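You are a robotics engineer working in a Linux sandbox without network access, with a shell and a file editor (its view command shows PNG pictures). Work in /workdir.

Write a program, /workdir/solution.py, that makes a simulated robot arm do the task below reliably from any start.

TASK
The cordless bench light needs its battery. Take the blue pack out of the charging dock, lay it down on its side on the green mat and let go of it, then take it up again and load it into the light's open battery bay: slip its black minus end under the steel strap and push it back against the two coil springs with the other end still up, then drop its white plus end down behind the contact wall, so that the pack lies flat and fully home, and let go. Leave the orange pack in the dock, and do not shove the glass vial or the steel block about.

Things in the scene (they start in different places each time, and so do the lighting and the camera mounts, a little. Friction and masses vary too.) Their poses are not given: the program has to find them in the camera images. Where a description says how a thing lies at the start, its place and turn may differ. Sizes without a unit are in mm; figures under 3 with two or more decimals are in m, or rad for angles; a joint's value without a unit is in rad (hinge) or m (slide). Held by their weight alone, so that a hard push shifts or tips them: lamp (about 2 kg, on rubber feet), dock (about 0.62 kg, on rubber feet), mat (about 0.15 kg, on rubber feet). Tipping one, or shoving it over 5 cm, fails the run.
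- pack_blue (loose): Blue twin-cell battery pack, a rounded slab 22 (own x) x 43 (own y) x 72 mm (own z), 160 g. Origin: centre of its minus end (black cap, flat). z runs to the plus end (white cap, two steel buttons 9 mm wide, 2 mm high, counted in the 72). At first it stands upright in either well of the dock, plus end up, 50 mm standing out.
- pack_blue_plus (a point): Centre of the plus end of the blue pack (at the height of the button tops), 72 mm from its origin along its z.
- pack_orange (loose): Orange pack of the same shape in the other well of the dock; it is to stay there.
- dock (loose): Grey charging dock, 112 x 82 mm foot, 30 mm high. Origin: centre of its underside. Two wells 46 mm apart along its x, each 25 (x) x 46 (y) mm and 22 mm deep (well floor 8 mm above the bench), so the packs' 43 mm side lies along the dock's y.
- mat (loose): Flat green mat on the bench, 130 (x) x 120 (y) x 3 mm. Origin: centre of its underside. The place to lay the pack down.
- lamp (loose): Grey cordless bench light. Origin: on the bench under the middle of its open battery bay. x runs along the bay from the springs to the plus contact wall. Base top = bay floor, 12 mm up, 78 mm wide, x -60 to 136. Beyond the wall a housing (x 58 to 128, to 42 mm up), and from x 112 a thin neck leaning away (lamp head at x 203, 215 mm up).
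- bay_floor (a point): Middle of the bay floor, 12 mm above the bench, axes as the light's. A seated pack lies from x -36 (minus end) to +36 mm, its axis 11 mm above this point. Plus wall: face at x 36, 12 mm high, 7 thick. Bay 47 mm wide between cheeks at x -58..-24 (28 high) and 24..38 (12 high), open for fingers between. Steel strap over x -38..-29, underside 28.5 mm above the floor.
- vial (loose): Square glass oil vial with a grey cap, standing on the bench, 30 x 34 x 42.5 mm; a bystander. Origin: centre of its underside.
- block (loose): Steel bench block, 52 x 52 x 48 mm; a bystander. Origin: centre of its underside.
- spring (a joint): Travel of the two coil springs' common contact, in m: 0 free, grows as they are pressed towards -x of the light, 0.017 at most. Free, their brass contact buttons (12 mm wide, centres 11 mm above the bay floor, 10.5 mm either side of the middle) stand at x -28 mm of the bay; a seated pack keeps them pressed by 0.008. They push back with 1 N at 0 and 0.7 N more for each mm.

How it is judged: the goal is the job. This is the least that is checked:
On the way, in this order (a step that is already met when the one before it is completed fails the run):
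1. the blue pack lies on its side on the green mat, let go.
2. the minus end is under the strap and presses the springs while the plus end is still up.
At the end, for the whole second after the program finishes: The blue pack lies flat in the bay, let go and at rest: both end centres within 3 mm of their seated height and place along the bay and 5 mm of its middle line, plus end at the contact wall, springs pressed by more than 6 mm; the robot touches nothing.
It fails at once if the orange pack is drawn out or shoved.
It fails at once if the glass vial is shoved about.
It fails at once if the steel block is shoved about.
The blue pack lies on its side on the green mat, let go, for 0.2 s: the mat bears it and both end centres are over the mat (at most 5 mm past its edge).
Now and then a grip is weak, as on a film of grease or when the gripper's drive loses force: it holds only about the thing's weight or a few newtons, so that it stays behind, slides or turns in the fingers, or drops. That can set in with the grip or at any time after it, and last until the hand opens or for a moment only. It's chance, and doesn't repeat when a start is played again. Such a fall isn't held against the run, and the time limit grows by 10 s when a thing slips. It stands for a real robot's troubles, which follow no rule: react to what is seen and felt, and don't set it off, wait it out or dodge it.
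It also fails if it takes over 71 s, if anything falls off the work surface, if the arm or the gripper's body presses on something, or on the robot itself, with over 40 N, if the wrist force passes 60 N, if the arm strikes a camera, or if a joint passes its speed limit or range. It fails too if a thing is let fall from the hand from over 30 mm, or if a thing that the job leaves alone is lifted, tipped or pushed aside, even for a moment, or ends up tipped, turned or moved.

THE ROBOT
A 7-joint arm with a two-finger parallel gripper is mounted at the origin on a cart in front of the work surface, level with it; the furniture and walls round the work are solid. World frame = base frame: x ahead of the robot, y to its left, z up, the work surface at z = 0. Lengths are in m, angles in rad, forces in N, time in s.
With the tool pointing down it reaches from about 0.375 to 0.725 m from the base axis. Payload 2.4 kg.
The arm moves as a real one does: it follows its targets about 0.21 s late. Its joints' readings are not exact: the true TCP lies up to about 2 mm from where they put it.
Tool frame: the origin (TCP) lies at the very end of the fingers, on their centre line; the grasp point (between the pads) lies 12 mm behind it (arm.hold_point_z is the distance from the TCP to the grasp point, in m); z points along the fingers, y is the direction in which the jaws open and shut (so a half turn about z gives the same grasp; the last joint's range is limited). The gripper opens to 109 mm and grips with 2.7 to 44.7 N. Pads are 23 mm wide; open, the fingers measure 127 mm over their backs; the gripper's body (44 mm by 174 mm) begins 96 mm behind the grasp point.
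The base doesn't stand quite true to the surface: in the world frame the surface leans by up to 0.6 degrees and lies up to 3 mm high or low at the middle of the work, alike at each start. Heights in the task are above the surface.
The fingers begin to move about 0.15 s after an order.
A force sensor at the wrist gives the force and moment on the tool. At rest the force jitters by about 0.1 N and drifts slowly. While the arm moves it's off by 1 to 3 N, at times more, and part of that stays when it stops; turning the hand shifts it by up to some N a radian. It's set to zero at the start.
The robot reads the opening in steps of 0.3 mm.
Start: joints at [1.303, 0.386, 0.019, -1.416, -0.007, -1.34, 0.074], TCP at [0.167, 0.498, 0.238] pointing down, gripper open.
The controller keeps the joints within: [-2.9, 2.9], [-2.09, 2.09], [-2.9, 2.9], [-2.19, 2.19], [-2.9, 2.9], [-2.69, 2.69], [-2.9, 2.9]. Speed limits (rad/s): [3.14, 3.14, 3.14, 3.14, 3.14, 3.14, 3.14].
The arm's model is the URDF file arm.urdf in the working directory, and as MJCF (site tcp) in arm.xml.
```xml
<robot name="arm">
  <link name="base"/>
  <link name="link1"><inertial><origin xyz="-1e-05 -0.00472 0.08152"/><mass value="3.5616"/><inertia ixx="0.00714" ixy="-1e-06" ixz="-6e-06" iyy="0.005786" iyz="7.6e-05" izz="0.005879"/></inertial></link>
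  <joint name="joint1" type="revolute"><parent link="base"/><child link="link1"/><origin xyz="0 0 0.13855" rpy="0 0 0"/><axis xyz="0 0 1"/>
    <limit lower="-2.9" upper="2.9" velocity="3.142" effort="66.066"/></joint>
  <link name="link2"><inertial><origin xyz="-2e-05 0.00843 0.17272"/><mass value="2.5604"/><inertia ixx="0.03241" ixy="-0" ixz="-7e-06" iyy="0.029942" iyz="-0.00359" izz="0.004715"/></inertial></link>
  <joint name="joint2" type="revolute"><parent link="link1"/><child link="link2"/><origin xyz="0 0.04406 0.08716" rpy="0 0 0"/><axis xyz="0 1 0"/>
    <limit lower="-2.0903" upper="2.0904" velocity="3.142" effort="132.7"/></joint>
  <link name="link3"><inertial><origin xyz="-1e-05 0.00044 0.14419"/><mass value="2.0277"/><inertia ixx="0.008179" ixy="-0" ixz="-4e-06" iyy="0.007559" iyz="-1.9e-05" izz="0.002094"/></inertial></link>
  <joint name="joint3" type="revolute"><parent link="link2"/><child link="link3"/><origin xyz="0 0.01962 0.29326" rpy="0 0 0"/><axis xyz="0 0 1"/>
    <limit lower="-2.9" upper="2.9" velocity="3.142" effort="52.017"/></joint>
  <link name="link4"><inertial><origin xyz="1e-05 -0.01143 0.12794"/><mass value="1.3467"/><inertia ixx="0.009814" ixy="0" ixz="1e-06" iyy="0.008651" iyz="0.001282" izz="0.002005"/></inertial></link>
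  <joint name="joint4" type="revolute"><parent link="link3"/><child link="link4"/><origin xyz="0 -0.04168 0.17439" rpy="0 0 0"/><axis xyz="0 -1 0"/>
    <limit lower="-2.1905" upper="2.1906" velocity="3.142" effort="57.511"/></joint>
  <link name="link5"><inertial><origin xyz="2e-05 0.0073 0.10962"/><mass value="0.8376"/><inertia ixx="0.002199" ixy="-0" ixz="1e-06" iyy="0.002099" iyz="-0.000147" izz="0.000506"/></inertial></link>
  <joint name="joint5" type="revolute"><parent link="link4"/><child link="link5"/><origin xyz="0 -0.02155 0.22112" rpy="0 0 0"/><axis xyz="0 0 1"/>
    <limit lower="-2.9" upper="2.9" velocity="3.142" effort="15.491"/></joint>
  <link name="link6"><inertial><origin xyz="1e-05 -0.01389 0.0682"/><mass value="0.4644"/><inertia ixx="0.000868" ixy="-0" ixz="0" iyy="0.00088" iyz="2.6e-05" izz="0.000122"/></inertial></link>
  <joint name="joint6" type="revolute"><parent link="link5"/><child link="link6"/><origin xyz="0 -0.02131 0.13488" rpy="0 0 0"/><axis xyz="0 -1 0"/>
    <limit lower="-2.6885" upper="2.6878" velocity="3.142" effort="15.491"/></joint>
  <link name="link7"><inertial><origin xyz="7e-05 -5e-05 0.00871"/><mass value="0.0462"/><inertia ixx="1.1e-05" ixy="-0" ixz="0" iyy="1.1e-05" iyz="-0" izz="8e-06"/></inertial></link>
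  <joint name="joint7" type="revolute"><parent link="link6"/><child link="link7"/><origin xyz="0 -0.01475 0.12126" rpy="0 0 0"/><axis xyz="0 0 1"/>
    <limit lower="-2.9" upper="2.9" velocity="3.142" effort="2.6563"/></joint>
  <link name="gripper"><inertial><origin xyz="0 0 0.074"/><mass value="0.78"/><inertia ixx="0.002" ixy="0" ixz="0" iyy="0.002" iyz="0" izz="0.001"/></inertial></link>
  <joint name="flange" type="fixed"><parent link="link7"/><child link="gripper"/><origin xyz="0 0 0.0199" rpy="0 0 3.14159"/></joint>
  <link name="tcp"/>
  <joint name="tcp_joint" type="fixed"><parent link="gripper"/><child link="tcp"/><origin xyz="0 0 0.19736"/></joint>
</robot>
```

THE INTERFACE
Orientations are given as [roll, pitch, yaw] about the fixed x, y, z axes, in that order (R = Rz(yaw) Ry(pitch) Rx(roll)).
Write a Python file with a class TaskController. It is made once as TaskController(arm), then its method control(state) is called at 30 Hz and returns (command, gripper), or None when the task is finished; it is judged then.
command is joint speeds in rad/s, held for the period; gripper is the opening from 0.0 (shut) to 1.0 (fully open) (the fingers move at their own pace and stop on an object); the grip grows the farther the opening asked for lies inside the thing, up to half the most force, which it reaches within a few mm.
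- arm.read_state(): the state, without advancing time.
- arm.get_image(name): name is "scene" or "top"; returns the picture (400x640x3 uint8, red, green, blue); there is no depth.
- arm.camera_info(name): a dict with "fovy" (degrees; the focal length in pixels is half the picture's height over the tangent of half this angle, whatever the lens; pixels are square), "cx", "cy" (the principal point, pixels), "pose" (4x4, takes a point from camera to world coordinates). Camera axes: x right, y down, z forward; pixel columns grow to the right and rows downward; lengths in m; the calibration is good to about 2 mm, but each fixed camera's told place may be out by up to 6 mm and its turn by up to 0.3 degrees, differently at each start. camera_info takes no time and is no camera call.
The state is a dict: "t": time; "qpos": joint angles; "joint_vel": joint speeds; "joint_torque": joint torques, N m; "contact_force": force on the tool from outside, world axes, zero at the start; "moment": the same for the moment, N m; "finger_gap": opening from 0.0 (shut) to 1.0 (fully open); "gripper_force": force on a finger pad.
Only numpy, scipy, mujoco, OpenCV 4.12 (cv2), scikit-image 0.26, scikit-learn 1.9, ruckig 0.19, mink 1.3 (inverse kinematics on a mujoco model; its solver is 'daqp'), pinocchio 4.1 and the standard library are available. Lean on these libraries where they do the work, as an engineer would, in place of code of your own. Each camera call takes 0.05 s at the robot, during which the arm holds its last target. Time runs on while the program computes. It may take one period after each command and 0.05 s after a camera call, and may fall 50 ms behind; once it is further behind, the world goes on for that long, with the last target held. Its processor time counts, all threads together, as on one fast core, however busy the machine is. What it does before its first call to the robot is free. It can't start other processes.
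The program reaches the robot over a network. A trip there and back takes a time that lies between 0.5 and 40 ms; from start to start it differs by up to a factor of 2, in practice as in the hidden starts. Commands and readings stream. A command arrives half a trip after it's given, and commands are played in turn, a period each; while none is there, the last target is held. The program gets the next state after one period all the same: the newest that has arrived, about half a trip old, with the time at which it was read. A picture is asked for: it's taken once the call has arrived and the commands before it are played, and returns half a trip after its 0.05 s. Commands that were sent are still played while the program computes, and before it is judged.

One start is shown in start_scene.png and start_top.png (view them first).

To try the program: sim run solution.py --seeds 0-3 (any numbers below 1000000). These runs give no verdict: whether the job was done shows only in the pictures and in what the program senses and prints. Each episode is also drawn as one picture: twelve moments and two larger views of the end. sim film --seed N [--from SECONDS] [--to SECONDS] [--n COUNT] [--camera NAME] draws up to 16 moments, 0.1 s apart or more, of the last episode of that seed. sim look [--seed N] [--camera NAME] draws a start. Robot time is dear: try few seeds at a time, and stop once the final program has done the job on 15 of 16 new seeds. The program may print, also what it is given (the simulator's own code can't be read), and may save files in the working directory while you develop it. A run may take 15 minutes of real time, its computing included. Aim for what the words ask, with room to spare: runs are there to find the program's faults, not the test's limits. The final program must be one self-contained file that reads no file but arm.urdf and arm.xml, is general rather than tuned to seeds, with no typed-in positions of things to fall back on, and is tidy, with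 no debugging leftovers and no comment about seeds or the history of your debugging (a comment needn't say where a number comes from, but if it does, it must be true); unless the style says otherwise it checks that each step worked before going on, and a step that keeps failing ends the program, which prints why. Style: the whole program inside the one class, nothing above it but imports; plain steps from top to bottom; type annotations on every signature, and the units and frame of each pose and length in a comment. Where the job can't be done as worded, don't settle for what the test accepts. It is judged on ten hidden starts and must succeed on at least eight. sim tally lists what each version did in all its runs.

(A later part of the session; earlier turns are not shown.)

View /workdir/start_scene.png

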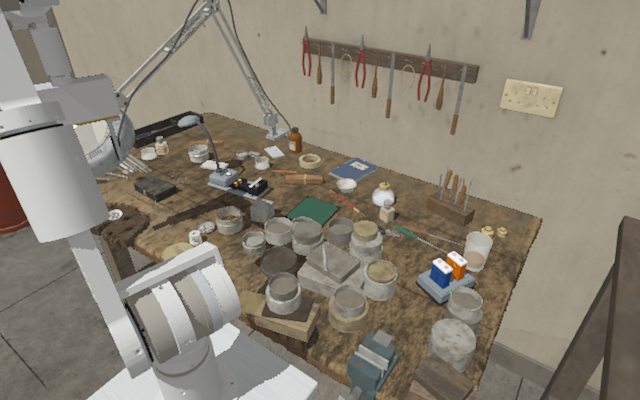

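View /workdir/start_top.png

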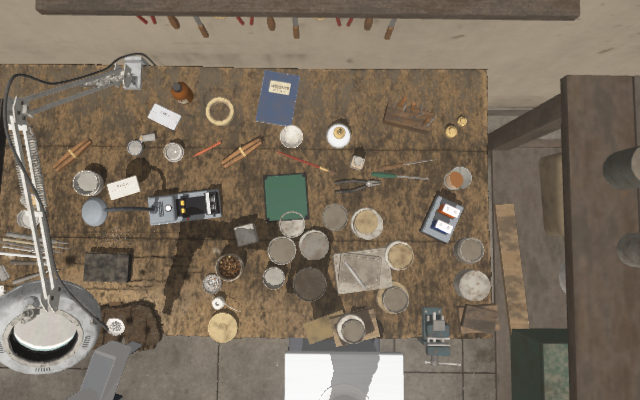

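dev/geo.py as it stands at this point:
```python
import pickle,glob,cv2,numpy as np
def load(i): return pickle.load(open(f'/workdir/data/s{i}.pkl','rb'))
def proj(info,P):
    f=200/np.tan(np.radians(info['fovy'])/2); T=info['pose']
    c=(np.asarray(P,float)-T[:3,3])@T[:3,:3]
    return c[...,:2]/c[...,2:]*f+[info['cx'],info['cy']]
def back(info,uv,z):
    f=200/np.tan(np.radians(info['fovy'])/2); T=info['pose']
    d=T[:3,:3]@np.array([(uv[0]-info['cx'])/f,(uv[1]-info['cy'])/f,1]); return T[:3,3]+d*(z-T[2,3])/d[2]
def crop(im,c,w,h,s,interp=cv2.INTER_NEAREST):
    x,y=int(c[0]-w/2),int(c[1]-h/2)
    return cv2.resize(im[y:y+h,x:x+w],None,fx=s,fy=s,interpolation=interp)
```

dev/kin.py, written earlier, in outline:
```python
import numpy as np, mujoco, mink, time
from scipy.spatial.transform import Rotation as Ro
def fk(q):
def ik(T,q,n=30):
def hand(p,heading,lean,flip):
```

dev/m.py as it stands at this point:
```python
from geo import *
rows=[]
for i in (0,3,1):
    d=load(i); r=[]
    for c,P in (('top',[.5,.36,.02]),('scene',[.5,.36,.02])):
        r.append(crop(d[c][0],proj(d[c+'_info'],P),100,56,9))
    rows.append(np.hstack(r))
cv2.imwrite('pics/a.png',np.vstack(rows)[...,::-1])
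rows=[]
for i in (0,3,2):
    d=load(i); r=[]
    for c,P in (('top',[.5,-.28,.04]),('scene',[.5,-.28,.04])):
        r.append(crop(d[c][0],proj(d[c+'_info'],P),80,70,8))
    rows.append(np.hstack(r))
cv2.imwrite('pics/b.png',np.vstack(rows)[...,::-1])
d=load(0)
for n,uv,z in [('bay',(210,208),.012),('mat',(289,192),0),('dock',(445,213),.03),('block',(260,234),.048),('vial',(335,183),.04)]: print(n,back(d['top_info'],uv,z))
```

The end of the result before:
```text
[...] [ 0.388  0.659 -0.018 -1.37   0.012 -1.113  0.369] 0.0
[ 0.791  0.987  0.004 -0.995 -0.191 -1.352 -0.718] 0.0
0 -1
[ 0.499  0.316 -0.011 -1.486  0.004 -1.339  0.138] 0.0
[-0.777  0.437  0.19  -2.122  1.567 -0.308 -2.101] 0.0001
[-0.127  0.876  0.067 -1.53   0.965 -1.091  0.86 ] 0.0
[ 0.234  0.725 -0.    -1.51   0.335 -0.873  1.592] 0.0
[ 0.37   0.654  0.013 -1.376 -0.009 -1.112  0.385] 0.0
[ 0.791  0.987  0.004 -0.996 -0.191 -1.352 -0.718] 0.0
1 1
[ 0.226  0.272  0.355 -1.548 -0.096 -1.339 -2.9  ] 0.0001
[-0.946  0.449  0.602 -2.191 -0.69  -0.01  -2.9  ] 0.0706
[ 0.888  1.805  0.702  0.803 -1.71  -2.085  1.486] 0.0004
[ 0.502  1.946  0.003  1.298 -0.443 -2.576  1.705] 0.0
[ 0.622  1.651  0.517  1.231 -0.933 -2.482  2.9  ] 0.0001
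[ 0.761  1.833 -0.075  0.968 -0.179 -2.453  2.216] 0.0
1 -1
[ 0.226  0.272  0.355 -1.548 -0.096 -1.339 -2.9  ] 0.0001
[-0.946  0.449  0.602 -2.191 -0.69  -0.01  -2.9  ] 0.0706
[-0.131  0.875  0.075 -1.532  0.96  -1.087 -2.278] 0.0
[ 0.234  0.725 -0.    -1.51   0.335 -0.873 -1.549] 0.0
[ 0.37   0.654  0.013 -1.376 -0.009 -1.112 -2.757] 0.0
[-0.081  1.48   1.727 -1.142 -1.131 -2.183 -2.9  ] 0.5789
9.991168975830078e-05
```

```bash
cd /workdir; cat > dev/ex1.py <<'E'
import numpy as np, mujoco, mink, pickle
from scipy.spatial.transform import Rotation as Ro
def hand(p,heading,lean,flip):
    T=np.eye(4); T[:3,3]=p
    T[:3,:3]=(Ro.from_euler('z',heading,degrees=True)*Ro.from_euler('y',180-lean,degrees=True)*Ro.from_euler('z',180*flip,degrees=True)).as_matrix(); return T
def hand(p,heading,lean,flip):
    T=np.eye(4); T[:3,3]=p
    T[:3,:3]=(Ro.from_euler('z',heading,degrees=True)*Ro.from_euler('y',180+lean,degrees=True)*Ro.from_euler('z',180*flip,degrees=True)).as_matrix(); return T
class TaskController:
    def __init__(s, arm):
        m=mujoco.MjModel.from_xml_path('arm.xml'); s.cfg=mink.Configuration(m)
        s.task=mink.FrameTask('tcp','site',1.0,0.3); s.post=mink.PostureTask(m,cost=np.array([0,0,1,0,0.3,0,0])*3e-3); s.post.set_target(np.zeros(7))
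        s.lim=[mink.ConfigurationLimit(m)]
        s.arm=arm; s.q=arm.read_state()['qpos'].copy(); s.g=1.0; s.log=[]; s.shots=[]; s.gen=s.job()
    def fk(s,q):
        s.cfg.update(q); return s.cfg.get_transform_frame_to_world('tcp','site').as_matrix()
    def ik(s,T,q,n=3):
        s.cfg.update(q); s.task.set_target(mink.SE3.from_matrix(T))
        for _ in range(n): s.cfg.integrate_inplace(mink.solve_ik(s.cfg,[s.task,s.post],1.0,'daqp',1e-4,limits=s.lim),1.0)
        return s.cfg.q.copy()
    def move(s,T,dur):
        A=s.fk(s.q); rv=Ro.from_matrix(T[:3,:3]@A[:3,:3].T).as_rotvec(); n=int(dur*30)
        for i in range(1,n+1):
            u=i/n; u=u**3*(10-15*u+6*u*u)
            B=np.eye(4); B[:3,3]=A[:3,3]*(1-u)+u*T[:3,3]; B[:3,:3]=Ro.from_rotvec(rv*u).as_matrix()@A[:3,:3]
            yield s.ik(B,s.q)
    def wait(s,t):
        for _ in range(int(t*30)): yield s.q
    def shot(s):
        s.shots.append(dict(st=s.arm.read_state(),T=s.fk(s.st['qpos']),**{c:s.arm.get_image(c) for c in('top','scene')},**{c+'_info':s.arm.camera_info(c) for c in('top','scene')}))
    def job(s):
        s.shot()
        yield from s.move(hand([.5,.05,.22],0,10,1),1.6)
        yield from s.move(hand([.53,-.22,.13],8,35,1),1.5)
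        yield from s.wait(.7); s.shot()
        s.g=0.6
        yield from s.wait(1); s.shot()
        yield from s.move(hand([.55,-.12,.13],0,-20,1),1.3)
        s.g=0
        yield from s.wait(1); s.shot()
        s.g=0.4
        yield from s.move(hand([.575,.19,.06],-90,55,0),2)
        yield from s.wait(.7); s.shot()
        yield from s.move(hand([.575,.19,.1],0,0,1),1.5)
        yield from s.move(hand([.53,.40,.08],75,5,1),1.5)
        yield from s.wait(.7); s.shot()
        yield from s.move(hand([.25,.0,.45],0,-60,1) @np.eye(4) if False else hand([.53,.40,.1],75,20,1),1.0)
        yield from s.wait(.7); s.shot()
    def control(s,st):
        s.st=st
        try: q=next(s.gen)
        except StopIteration:
            pickle.dump((s.log,s.shots),open('data/ex1.pkl','wb')); return None
        v=np.clip((q-s.q)*30,-2.6,2.6); s.q=s.q+v/30; s.log.append(dict(st,qc=s.q,g=s.g)); return v,s.g
E
cat > dev/dry.py <<'E'
import sys,importlib,numpy as np
np.set_printoptions(precision=2,suppress=True)
M=importlib.import_module(sys.argv[1])
class A:
    q=np.array([1.303,0.386,0.019,-1.416,-0.007,-1.34,0.074])
    def read_state(s): return dict(qpos=s.q)
    def get_image(s,c): return 0
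    def camera_info(s,c): return 0
a=A(); c=M.TaskController(a); i=0
while (r:=c.control(a.read_state())) is not None:
    a.q=a.q+r[0]/30; i+=1
    if i%12==0: print(i,a.q,abs(r[0]).max().round(2))
E
python dev/dry.py ex1
```

```text
12 [ 1.24  0.34 -0.03 -1.49  0.02 -1.33  0.08] 0.49
24 [ 0.82  0.28 -0.1  -1.61  0.07 -1.34  0.08] 1.44
36 [ 0.31  0.42 -0.08 -1.43  0.06 -1.45  0.09] 0.89
48 [ 0.16  0.48 -0.02 -1.34  0.03 -1.5   0.14] 0.1
60 [ 0.1   0.53 -0.   -1.3   0.01 -1.54  0.08] 0.41
72 [-0.08  0.74  0.01 -1.1  -0.08 -1.71 -0.15] 0.7
84 [-0.2   0.97  0.01 -0.82 -0.2  -1.9  -0.34] 0.52
96 [-0.21  1.01 -0.01 -0.76 -0.21 -1.94 -0.37] 0.0
108 [-0.21  1.01 -0.01 -0.76 -0.21 -1.94 -0.37] 0.0
120 [-0.21  1.01 -0.01 -0.76 -0.21 -1.94 -0.37] 0.0
132 [-0.21  1.01 -0.01 -0.76 -0.21 -1.94 -0.37] 0.0
144 [-0.21  1.01 -0.01 -0.76 -0.21 -1.94 -0.37] 0.0
156 [-0.2   0.87 -0.02 -0.97 -0.14 -1.71 -0.33] 1.28
168 [-0.19  0.51 -0.03 -1.55  0.02 -1.01 -0.26] 1.8
180 [-0.19  0.36 -0.   -1.84  0.12 -0.6  -0.28] 0.23
192 [-0.19  0.36  0.   -1.85  0.12 -0.59 -0.28] 0.0
204 [-0.19  0.36  0.   -1.85  0.12 -0.59 -0.28] 0.0
216 [-0.19  0.36  0.   -1.85  0.12 -0.59 -0.28] 0.05
228 [-0.28  0.35  0.1  -1.89  0.27 -0.55 -0.55] 1.42
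240 [-0.43  0.43  0.24 -1.91  0.75 -0.62 -1.4 ] 2.25
252 [-0.34  0.66  0.2  -1.75  0.95 -0.92 -2.03] 1.0
264 [-0.21  0.82  0.13 -1.56  0.97 -1.13 -2.25] 0.33
276 [-0.17  0.85  0.08 -1.52  1.   -1.18 -2.28] 0.0
288 [-0.17  0.85  0.08 -1.52  1.   -1.18 -2.28] 0.0
300 [-0.15  0.84  0.06 -1.53  1.01 -1.17 -2.26] 0.29
312 [ 0.04  0.65 -0.06 -1.68  0.99 -0.88 -1.72] 2.6
324 [ 0.59  0.7  -0.5  -1.48  0.58 -0.93 -0.68] 2.6
336 [ 0.54  0.72 -0.31 -1.32  0.22 -1.13  0.21] 1.15
348 [ 0.43  0.67 -0.05 -1.35  0.04 -1.12  0.3 ] 0.38
360 [ 0.51  0.71  0.06 -1.29 -0.06 -1.18 -0.  ] 1.06
372 [ 0.65  0.8   0.08 -1.14 -0.1  -1.27 -0.41] 0.82
384 [ 0.71  0.84  0.03 -1.07 -0.07 -1.3  -0.56] 0.12
396 [ 0.71  0.84  0.03 -1.07 -0.07 -1.3  -0.56] 0.0
408 [ 0.72  0.85  0.02 -1.07 -0.06 -1.3  -0.56] 0.08
420 [ 0.76  0.93  0.   -0.88 -0.11 -1.51 -0.53] 0.8
432 [ 0.79  1.04 -0.   -0.67 -0.17 -1.73 -0.53] 0.16
444 [ 0.79  1.05 -0.01 -0.66 -0.17 -1.74 -0.53] 0.0
456 [ 0.79  1.05 -0.01 -0.66 -0.17 -1.74 -0.53] 0.0
```

```bash
cd /workdir; sed -i 's/hand(\[.575,.19,.1\],0,0,1),1.5/hand([.575,.19,.1],0,0,1),2.3/' dev/ex1.py; sim run dev/ex1.py --seeds 0; cat > dev/m.py <<'E'
from geo import *
log,shots=pickle.load(open('data/ex1.pkl','rb'))
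r=[]
for s in shots[1:]:
    r.append(np.hstack([crop(np.pad(s[c],((100,100),(100,100),(0,0))),proj(s[c+'_info'],s['T'][:3,3]-s['T'][:3,2]*.03)+100,120,110,4,cv2.INTER_CUBIC) for c in ('top','scene')]))
cv2.imwrite('pics/a.png',np.vstack([np.hstack(r[i:i+2]) for i in (0,2,4)])[...,::-1])
cv2.imwrite('pics/b.png',np.vstack([np.hstack([s['top'],s['scene']]) for s in (shots[1],shots[4],shots[5])])[...,::-1])
E
python dev/m.py; python -c "import matplotlib; print(matplotlib.__version__)"
```

View /workdir/pics/a.png

View /workdir/pics/b.png

```text
seed 0: ran (18.02 s)
  peaks (forces smoothed over 0.04 s; joint_speed as a share of its limit): {'wrist_N': 1.29, 'joint_speed': 0.81}
seed 0 drawn, picture: /workdir/pics/film_9_0.png
1 run
Traceback (most recent call last):
  File "<string>", line 1, in <module>
    import matplotlib; print(matplotlib.__version__)
    ^^^^^^^^^^^^^^^^^
ModuleNotFoundError: No module named 'matplotlib'
```

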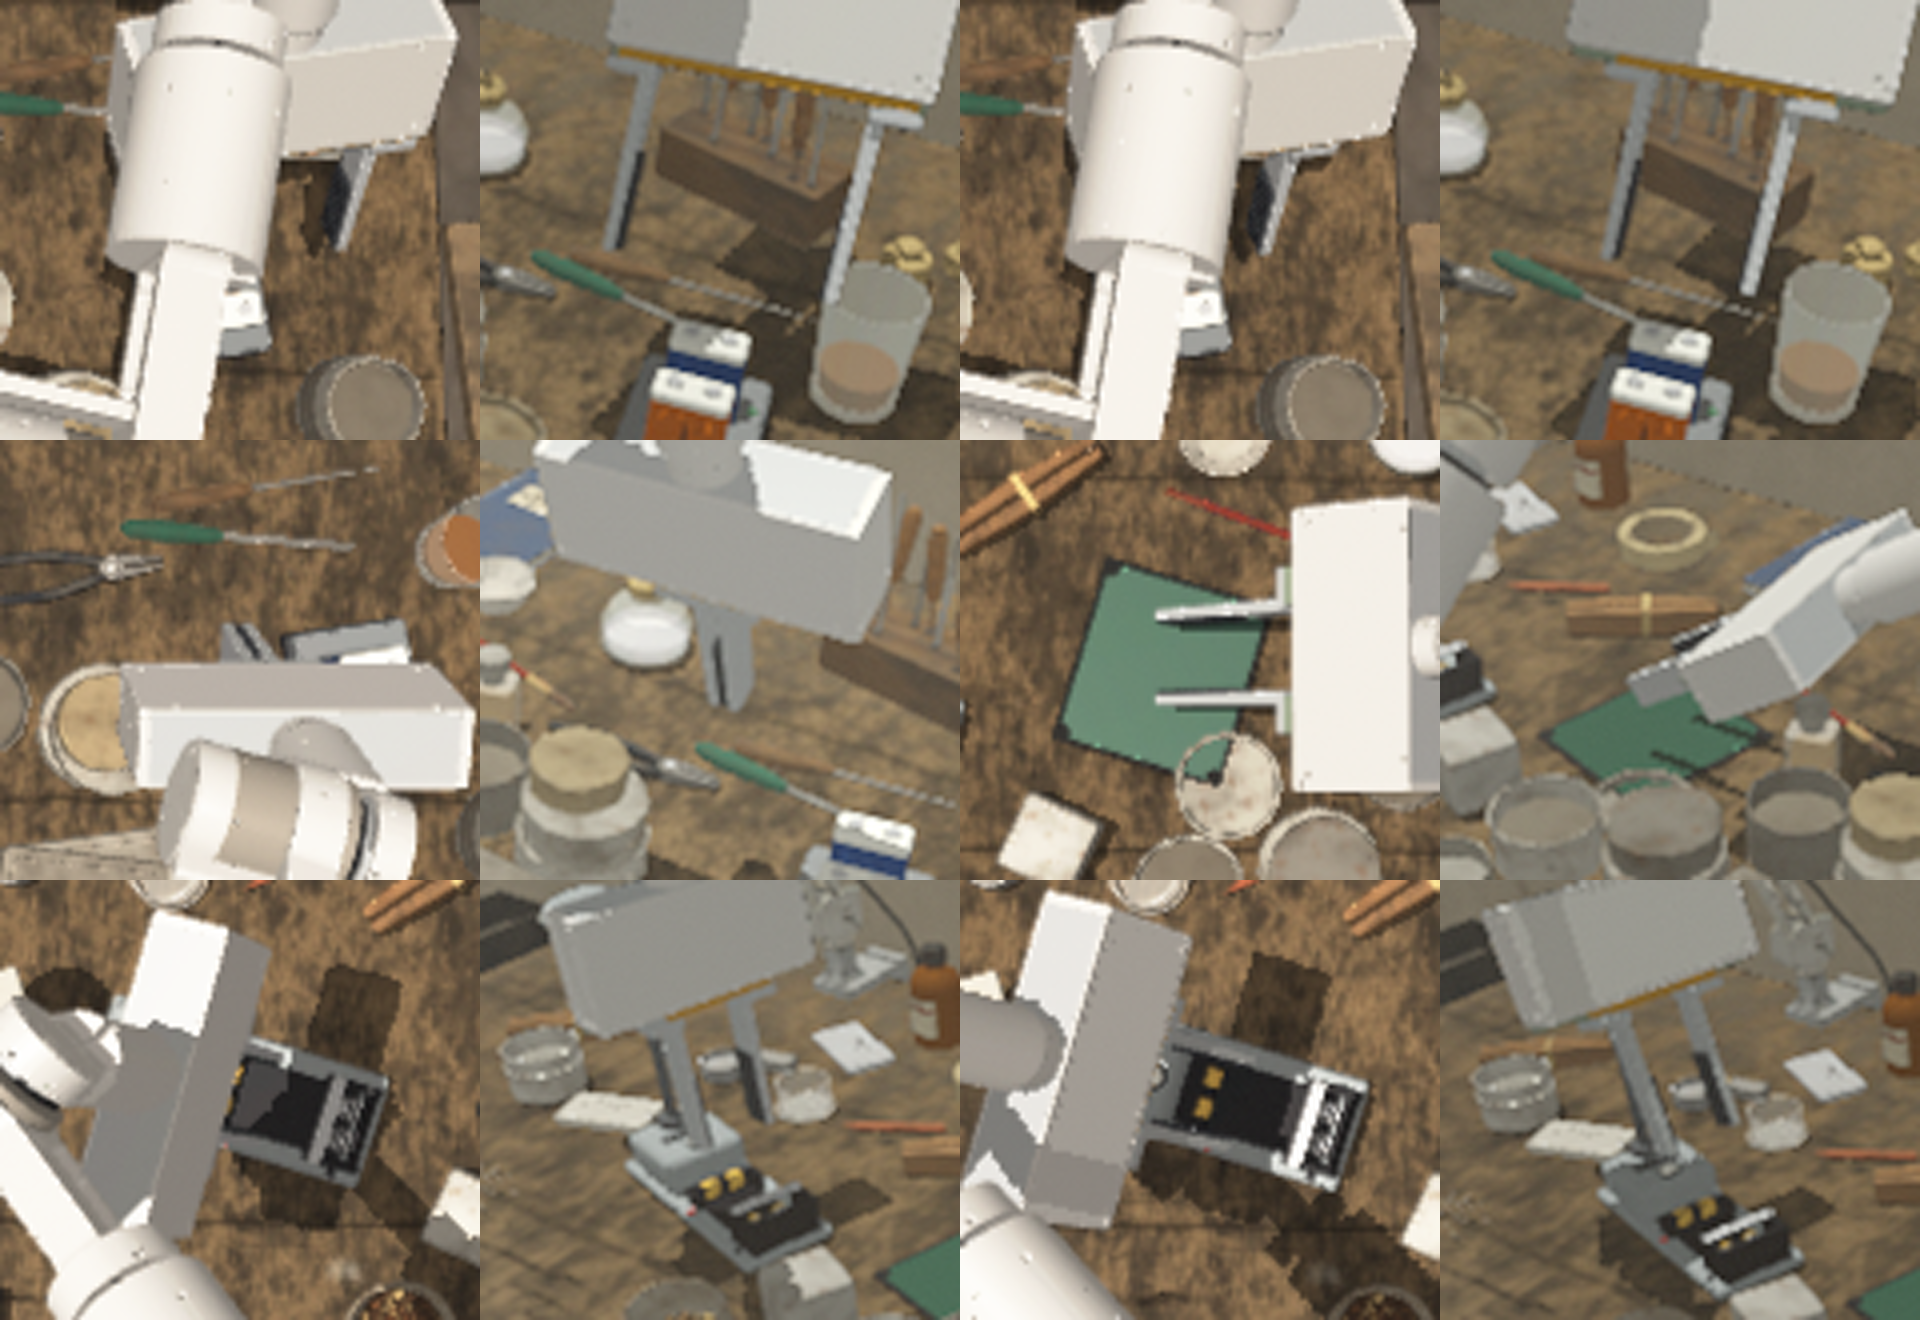

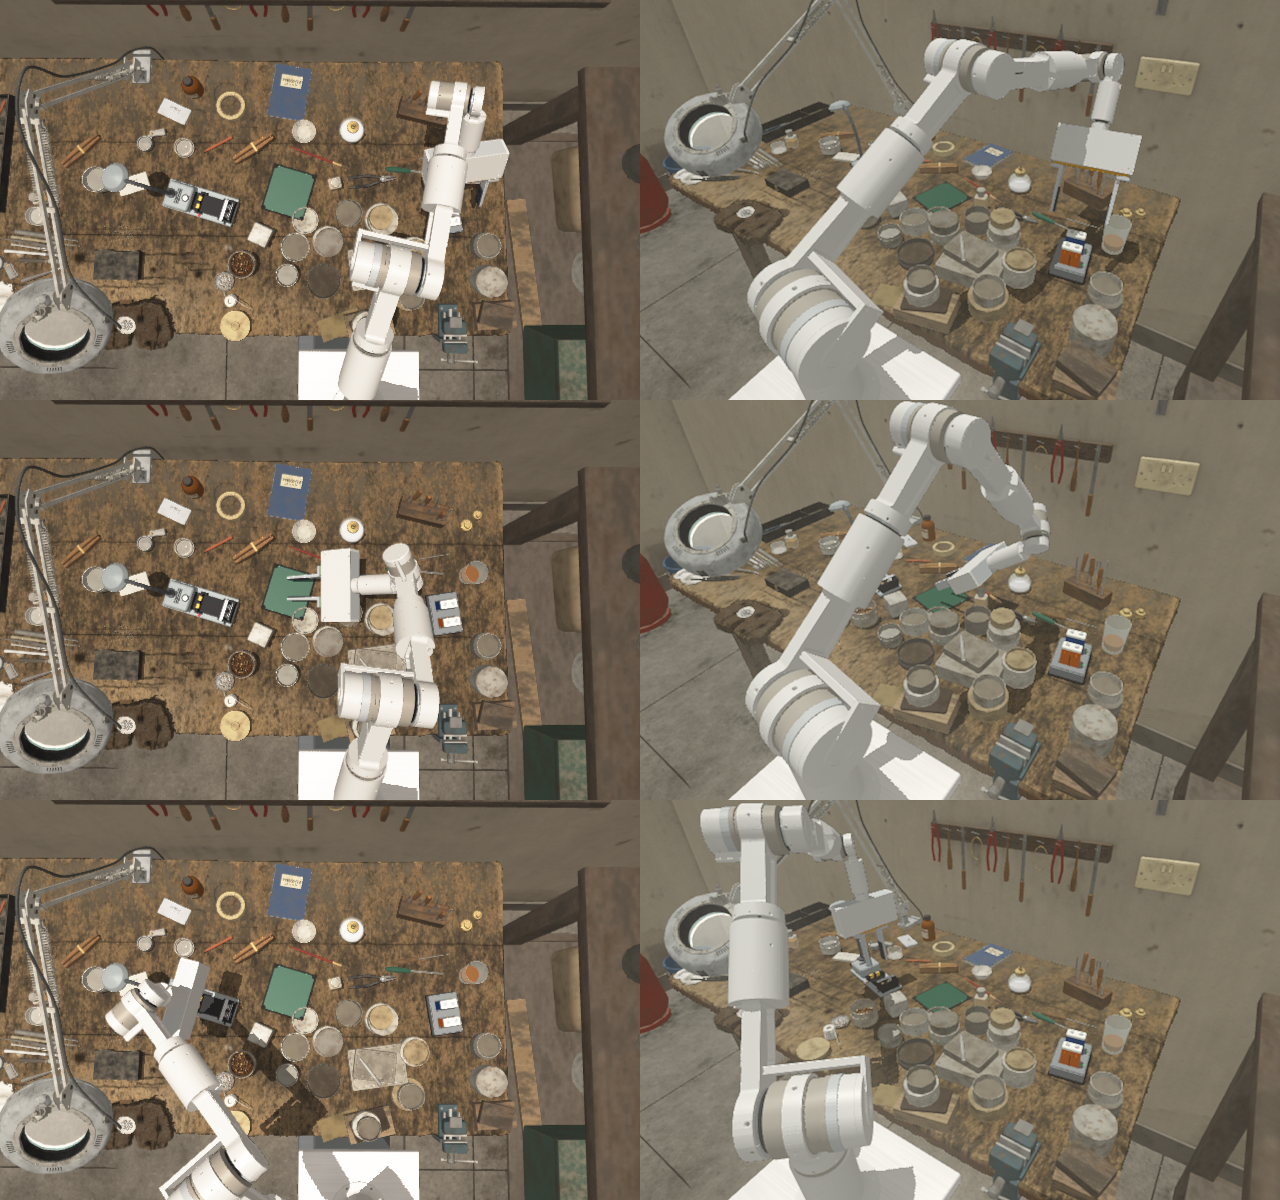

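```bash
cd /workdir; cat > dev/m.py <<'E'
from geo import *
from kin import fk
log,shots=pickle.load(open('data/ex1.pkl','rb'))
for i,l in enumerate(log):
    if i%8==0 or 88<i<112 or 113<i<126: print(i,round(l['t'],3),(fk(l['qpos'])-fk(l['qc']))[:3,3]*1e3,l['contact_force'],l['moment'],round(l['finger_gap']*109,1),l['g'],round(l['gripper_force'],2))
Q=np.array([l['qpos'] for l in log[:112]]);C=np.array([l['qc'] for l in log[:112]])
for k in range(4,12): print(k,np.abs(Q[k:]-C[:-k]).max(0))
for s in shots: print(s['T'][:3,3], s['st']['t'])
r=[]
for k,c in ((2,'scene'),(4,'top'),(5,'scene'),(6,'top')):
    s=shots[k]; r.append(crop(s[c],proj(s[c+'_info'],s['T'][:3,3]-s['T'][:3,2]*.08),100,100,8))
cv2.imwrite('pics/a.png',np.vstack([np.hstack(r[i:i+2]) for i in (0,2)])[...,::-1])
s=shots[4]; print(s['top'][178:186,314:326,1]); print(s['top'][144:156,328:338,1])
E
python dev/m.py
```

View /workdir/pics/a.png

```text
0 0.0 [-0.03   0.039  0.001] [0. 0. 0.] [-0.002 -0.002 -0.004] 108.9 1.0 0.0
8 0.367 [-13.183  20.213   1.594] [-0.235  1.151  0.402] [ 0.05  -0.008  0.006] 108.9 1.0 0.0
16 0.633 [-52.231  73.394   4.118] [-1.052  1.775 -0.672] [0.062 0.031 0.011] 108.9 1.0 0.0
24 0.9 [-78.936 115.031   6.124] [-0.712 -0.696 -0.536] [ 0.054 -0.032 -0.01 ] 108.9 1.0 0.0
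32 1.167 [-75.457 110.458   6.431] [ 2.127 -1.227 -1.305] [-0.024 -0.117 -0.003] 108.9 1.0 0.0
40 1.433 [-43.036  59.199   5.274] [ 2.595 -3.451 -0.905] [-0.118 -0.179 -0.004] 108.9 1.0 0.0
48 1.7 [-9.606  7.515  2.918] [ 2.036 -2.327 -0.537] [-0.119 -0.193  0.007] 108.9 1.0 0.0
56 1.967 [-2.108 11.308  6.728] [ 2.024 -1.892 -0.439] [-0.045 -0.175 -0.008] 108.9 1.0 0.0
64 2.233 [-4.769 49.363 18.285] [ 1.376 -0.839  0.016] [-0.015 -0.173 -0.009] 108.9 1.0 0.0
72 2.5 [-6.347 72.647 26.229] [ 0.913 -1.486 -0.98 ] [-0.021 -0.26  -0.005] 108.9 1.0 0.0
80 2.767 [-4.936 62.151 22.928] [ 2.735 -0.061 -2.244] [-0.02  -0.348  0.004] 108.9 1.0 0.0
88 3.033 [-2.843 24.591 10.292] [ 1.886 -2.671 -0.083] [-0.046 -0.433  0.034] 108.9 1.0 0.0
89 3.067 [-2.53  19.994  8.625] [ 1.399 -1.45  -1.191] [-0.038 -0.436  0.033] 108.9 1.0 0.0
90 3.1 [-2.253 15.617  7.075] [ 1.979 -1.15  -1.032] [-0.042 -0.432  0.035] 108.9 1.0 0.0
91 3.133 [-2.019 11.616  5.674] [ 1.196 -2.003 -1.513] [-0.038 -0.435  0.043] 108.9 1.0 0.0
92 3.167 [-1.8    8.116  4.448] [ 0.948 -2.059 -1.916] [-0.03  -0.448  0.036] 108.9 1.0 0.0
93 3.2 [-1.638  5.221  3.443] [ 1.084 -2.316 -1.491] [-0.023 -0.447  0.038] 108.9 1.0 0.0
94 3.233 [-1.526  2.922  2.706] [ 1.538 -2.289 -1.679] [-0.03  -0.439  0.045] 108.9 1.0 0.0
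95 3.267 [-1.425  1.168  2.249] [ 1.436 -1.896 -1.022] [-0.024 -0.435  0.026] 108.9 1.0 0.0
96 3.3 [-1.275 -0.081  1.953] [ 1.267 -1.952 -1.45 ] [-0.015 -0.432  0.031] 108.9 1.0 0.0
97 3.333 [-1.117 -0.941  1.791] [ 1.294 -1.855 -1.519] [-0.007 -0.441  0.021] 108.9 1.0 0.0
98 3.367 [-0.957 -1.52   1.703] [ 1.049 -2.013 -1.275] [-0.012 -0.433  0.026] 108.9 1.0 0.0
99 3.4 [-0.811 -1.905  1.657] [ 1.013 -1.722 -1.116] [ 0.014 -0.428  0.03 ] 108.9 1.0 0.0
100 3.433 [-0.703 -2.191  1.637] [ 1.085 -1.468 -1.123] [ 0.011 -0.426  0.014] 108.9 1.0 0.0
101 3.467 [-0.647 -2.485  1.646] [ 0.955 -1.452 -1.295] [ 0.    -0.426  0.022] 108.9 1.0 0.0
102 3.5 [-0.62  -2.709  1.652] [ 1.124 -1.369 -1.316] [-0.005 -0.427  0.028] 108.9 1.0 0.0
103 3.533 [-0.598 -2.864  1.657] [ 1.151 -1.323 -1.369] [ 0.003 -0.418  0.022] 108.9 1.0 0.0
104 3.567 [-0.581 -2.989  1.65 ] [ 1.012 -1.586 -1.212] [ 0.004 -0.423  0.023] 108.9 1.0 0.0
105 3.6 [-0.584 -3.101  1.657] [ 0.863 -1.379 -1.388] [ 0.002 -0.412  0.018] 108.9 1.0 0.0
106 3.633 [-0.583 -3.168  1.645] [ 0.852 -1.485 -1.517] [ 0.009 -0.421  0.025] 108.9 1.0 0.0
107 3.667 [-0.592 -3.226  1.633] [ 1.027 -1.472 -1.366] [-0.001 -0.429  0.025] 108.9 1.0 0.0
108 3.7 [-0.592 -3.274  1.62 ] [ 0.98  -1.449 -1.281] [ 0.009 -0.431  0.022] 108.9 1.0 0.0
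109 3.733 [-0.613 -3.307  1.594] [ 1.033 -1.418 -1.357] [ 0.    -0.424  0.023] 108.9 1.0 0.0
110 3.767 [-0.618 -3.333  1.585] [ 1.015 -1.452 -1.297] [ 0.005 -0.418  0.017] 108.9 1.0 0.0
111 3.8 [-0.632 -3.361  1.571] [ 1.045 -1.467 -1.318] [ 0.014 -0.422  0.021] 108.9 1.0 0.0
112 3.833 [-0.63  -3.384  1.553] [ 0.993 -1.543 -1.257] [ 0.01  -0.423  0.014] 108.9 1.0 0.0
114 3.9 [-0.639 -3.412  1.527] [ 1.052 -1.588 -1.404] [ 0.012 -0.417  0.02 ] 108.9 0.6 0.0
115 4.033 [-0.657 -3.43   1.493] [ 0.906 -1.391 -1.224] [ 0.011 -0.418  0.016] 108.9 0.6 0.0
116 4.067 [-0.662 -3.441  1.49 ] [ 1.005 -1.388 -1.106] [-0.001 -0.418  0.016] 108.9 0.6 0.0
117 4.1 [-0.664 -3.438  1.494] [ 0.971 -1.575 -1.276] [ 0.    -0.429  0.016] 108.9 0.6 0.0
118 4.133 [-0.638 -3.384  1.483] [ 1.089 -1.748 -1.189] [ 0.003 -0.43   0.015] 108.9 0.6 0.0
119 4.167 [-0.619 -3.328  1.482] [ 0.934 -1.577 -1.287] [ 0.015 -0.427  0.024] 108.6 0.6 0.0
120 4.2 [-0.601 -3.283  1.472] [ 1.065 -1.459 -1.181] [ 0.016 -0.425  0.019] 105.9 0.6 0.0
121 4.233 [-0.584 -3.247  1.478] [ 1.112 -1.528 -1.279] [-0.004 -0.423  0.017] 102.0 0.6 0.0
122 4.267 [-0.566 -3.206  1.476] [ 1.101 -1.488 -1.251] [ 0.002 -0.431  0.016] 97.5 0.6 0.0
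123 4.3 [-0.554 -3.18   1.467] [ 1.095 -1.459 -1.22 ] [-0.001 -0.426  0.02 ] 93.1 0.6 0.0
124 4.333 [-0.545 -3.15   1.47 ] [ 1.022 -1.454 -1.289] [ 0.008 -0.425  0.019] 88.3 0.6 0.0
125 4.367 [-0.542 -3.131  1.462] [ 1.042 -1.402 -1.38 ] [ 0.004 -0.425  0.023] 83.5 0.6 0.0
128 4.467 [-0.513 -3.081  1.462] [ 1.006 -1.427 -1.476] [ 0.012 -0.43   0.017] 69.5 0.6 0.0
136 4.733 [-0.506 -3.069  1.461] [ 1.096 -1.546 -1.354] [ 0.009 -0.423  0.014] 65.3 0.6 0.0
144 5.0 [-0.515 -3.085  1.467] [ 1.018 -1.432 -1.26 ] [ 0.002 -0.425  0.017] 65.3 0.6 0.0
152 5.375 [ -1.643 -11.073  -0.55 ] [ 1.25  -1.467 -1.624] [-0.004 -0.464  0.018] 65.3 0.6 0.0
160 5.642 [ -4.715 -29.099  -1.524] [ 0.831 -1.99  -1.14 ] [-0.026 -0.389  0.028] 65.3 0.6 0.0
168 5.908 [ -4.398 -36.255  -1.434] [ 2.235 -2.524  0.103] [-0.045 -0.187 -0.01 ] 65.3 0.6 0.0
176 6.175 [ -3.051 -22.655  -1.23 ] [ 0.914 -2.102  1.562] [-0.04   0.033 -0.028] 65.3 0.6 0.0
184 6.442 [-0.858 -4.378 -0.221] [ 1.192 -1.578  0.225] [-0.033  0.145 -0.029] 65.3 0 0.0
192 6.708 [ 0.12  -1.894  0.556] [ 1.803 -1.728  0.772] [-0.042  0.16  -0.035] 49.5 0 0.0
200 6.975 [ 0.121 -3.263  0.973] [ 1.59  -1.697  0.75 ] [-0.043  0.169 -0.037] 10.4 0 0.0
208 7.242 [ 0.146 -3.582  1.106] [ 1.665 -1.626  0.62 ] [-0.044  0.175 -0.036] 0.6 0 0.0
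216 7.608 [ 0.113 -4.405  1.325] [ 1.619 -1.686  0.631] [-0.04   0.165 -0.042] 0.6 0.4 0.0
224 7.875 [ -0.898 -18.156   4.449] [ 1.892 -1.484  1.107] [-0.068  0.157 -0.052] 25.9 0.4 0.0
232 8.142 [ -2.938 -42.852   9.599] [ 0.756 -2.338  0.994] [-0.102  0.186 -0.05 ] 43.5 0.4 0.0
240 8.408 [ -5.109 -64.909  14.513] [ 1.212 -1.76   1.65 ] [-0.171  0.219 -0.046] 43.5 0.4 0.0
248 8.675 [ -7.225 -76.676  12.184] [ 1.138 -1.694  0.357] [-0.286  0.211 -0.022] 43.5 0.4 0.0
256 8.942 [ -3.191 -64.71   10.251] [-1.224 -1.385  1.148] [-0.396  0.164  0.008] 43.5 0.4 0.0
264 9.208 [  0.236 -40.053   5.332] [-1.118 -1.638  0.592] [-0.459  0.076  0.022] 43.5 0.4 0.0
272 9.475 [  0.677 -12.037   1.28 ] [-0.546 -0.426  1.825] [-0.492  0.039  0.039] 43.5 0.4 0.0
280 9.742 [ 1.189 -5.113 -0.108] [-0.833 -0.905  1.819] [-0.494  0.03   0.025] 43.5 0.4 0.0
288 10.008 [ 1.21  -4.019 -0.276] [-0.786 -0.922  1.942] [-0.503  0.031  0.033] 43.5 0.4 0.0
296 10.375 [ 1.321 -4.841 -0.66 ] [-0.695 -1.026  1.917] [-0.505  0.027  0.043] 43.5 0.4 0.0
304 10.642 [ 2.239 -5.51  -1.825] [-0.616 -1.613  2.146] [-0.48   0.031  0.029] 43.5 0.4 0.0
312 10.908 [ 1.219 -1.509 -4.105] [ 0.181 -1.237  1.557] [-0.492  0.038  0.013] 43.5 0.4 0.0
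320 11.175 [ 1.541 -0.504 -6.311] [-1.022 -0.229  1.194] [-0.448  0.067 -0.001] 43.5 0.4 0.0
328 11.442 [ 0.384 -0.187 -8.831] [ 0.353 -1.401 -0.052] [-0.38   0.102 -0.009] 43.5 0.4 0.0
336 11.708 [ -3.95    0.562 -10.837] [ 0.957 -1.294  1.251] [-0.282  0.069 -0.039] 43.5 0.4 0.0
344 11.975 [-4.777  5.152 -5.846] [ 1.797 -1.623  0.228] [-0.187  0.043 -0.021] 43.5 0.4 0.0
352 12.242 [-3.648  4.521 -2.181] [ 1.8   -0.909 -0.017] [-0.103 -0.015 -0.018] 43.5 0.4 0.0
360 12.508 [-3.37   4.729  0.698] [ 1.756 -0.983 -0.297] [-0.071 -0.055 -0.025] 43.5 0.4 0.0
368 12.775 [-0.158 -2.495  2.118] [ 1.746 -1.564 -0.262] [-0.049 -0.068 -0.025] 43.5 0.4 0.0
376 13.042 [  8.49  -33.892   4.063] [ 2.235 -2.538  0.443] [-0.088 -0.071 -0.028] 43.5 0.4 0.0
384 13.308 [ 14.902 -59.406   6.399] [ 2.059 -1.897 -0.522] [-0.063 -0.07  -0.015] 43.5 0.4 0.0
392 13.575 [ 17.417 -60.7     6.611] [ 1.107 -0.583 -0.811] [ 0.007 -0.052 -0.005] 43.5 0.4 0.0
400 13.842 [ 10.332 -34.093   4.203] [-0.748 -0.279  0.434] [ 0.068 -0.011  0.008] 43.5 0.4 0.0
408 14.108 [ 3.912 -7.26   1.474] [-0.037  0.418  0.346] [0.074 0.001 0.004] 43.5 0.4 0.0
416 14.375 [ 3.068 -2.505  1.292] [-0.157 -0.181 -0.085] [ 0.051 -0.012 -0.001] 43.5 0.4 0.0
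424 14.642 [ 3.224 -2.712  1.369] [-0.212 -0.233 -0.321] [ 0.05  -0.008  0.004] 43.5 0.4 0.0
432 15.008 [ 3.065 -2.625  0.982] [-0.3   -0.147 -0.225] [ 0.055 -0.009  0.005] 43.5 0.4 0.0
440 15.275 [ 3.671 -3.646 -3.613] [-0.272 -0.045 -0.509] [0.074 0.005 0.002] 43.5 0.4 0.0
448 15.542 [ 4.619 -4.169 -6.669] [-0.392 -0.465 -0.604] [ 0.119 -0.024 -0.003] 43.5 0.4 0.0
456 15.808 [ 3.571 -2.454 -3.032] [-0.086 -0.056 -0.573] [ 0.193 -0.057  0.004] 43.5 0.4 0.0
464 16.075 [ 2.234 -1.571  0.63 ] [-0.035 -0.119 -0.645] [ 0.219 -0.055  0.004] 43.5 0.4 0.0
472 16.342 [ 2.686 -2.383  1.604] [-0.178 -0.18  -0.844] [ 0.219 -0.056  0.001] 43.5 0.4 0.0
4 [0.142 0.066 0.023 0.072 0.031 0.053 0.059]
5 [0.096 0.045 0.018 0.048 0.021 0.036 0.04 ]
6 [0.052 0.024 0.013 0.027 0.011 0.02  0.02 ]
7 [0.019 0.013 0.008 0.019 0.007 0.01  0.015]
8 [0.059 0.025 0.01  0.032 0.016 0.022 0.025]
9 [0.104 0.046 0.016 0.056 0.027 0.038 0.043]
10 [0.15  0.068 0.023 0.08  0.037 0.055 0.062]
11 [0.197 0.089 0.03  0.104 0.048 0.072 0.082]
[0.163 0.498 0.237] 0.0
[ 0.529 -0.223  0.132] 3.9
[ 0.529 -0.223  0.131] 5.0
[ 0.55  -0.124  0.131] 7.4083
[0.576 0.186 0.06 ] 10.2083
[0.533 0.397 0.081] 14.8083
[0.533 0.398 0.102] 16.6083
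[[ 58  62  74  80  72  79 114 223 240 240 240 240]
 [ 29  35  51  48  44  49  98 220 240 240 240 240]
 [ 30  40  57  52  48  52 101 221 240 240 240 240]
 [ 41  59  66  67  61  69 114 223 240 240 240 240]
 [ 61  94  98  97  95 102 139 229 240 240 240 240]
 [ 59  99  95 100 107 107 134 229 240 240 240 240]
 [ 71 110 101 100 110 110 132 228 240 240 240 240]
 [ 92 107 106 102 105 104 131 228 240 240 240 240]]
[[ 75  77  70  61  60  60  67  69  70  78]
 [ 82  88  80  69  65  66  75  77  82  89]
 [ 77  80  73  67  70  79  86  90  86  83]
 [ 74  76  74  73  78  83  91  98  92  84]
 [ 72  72  76  81  86  82  94 107 107 106]
 [100 102 123 134 160 147 148 159 165 184]
 [188 192 222 229 248 243 240 240 240 239]
 [237 240 240 240 239 240 240 240 239 240]
 [228 240 240 240 240 240 240 240 240 240]
 [240 240 240 240 240 239 240 240 240 240]
 [240 240 240 240 240 240 240 240 240 239]
 [240 240 240 239 240 240 240 240 240 240]]
```

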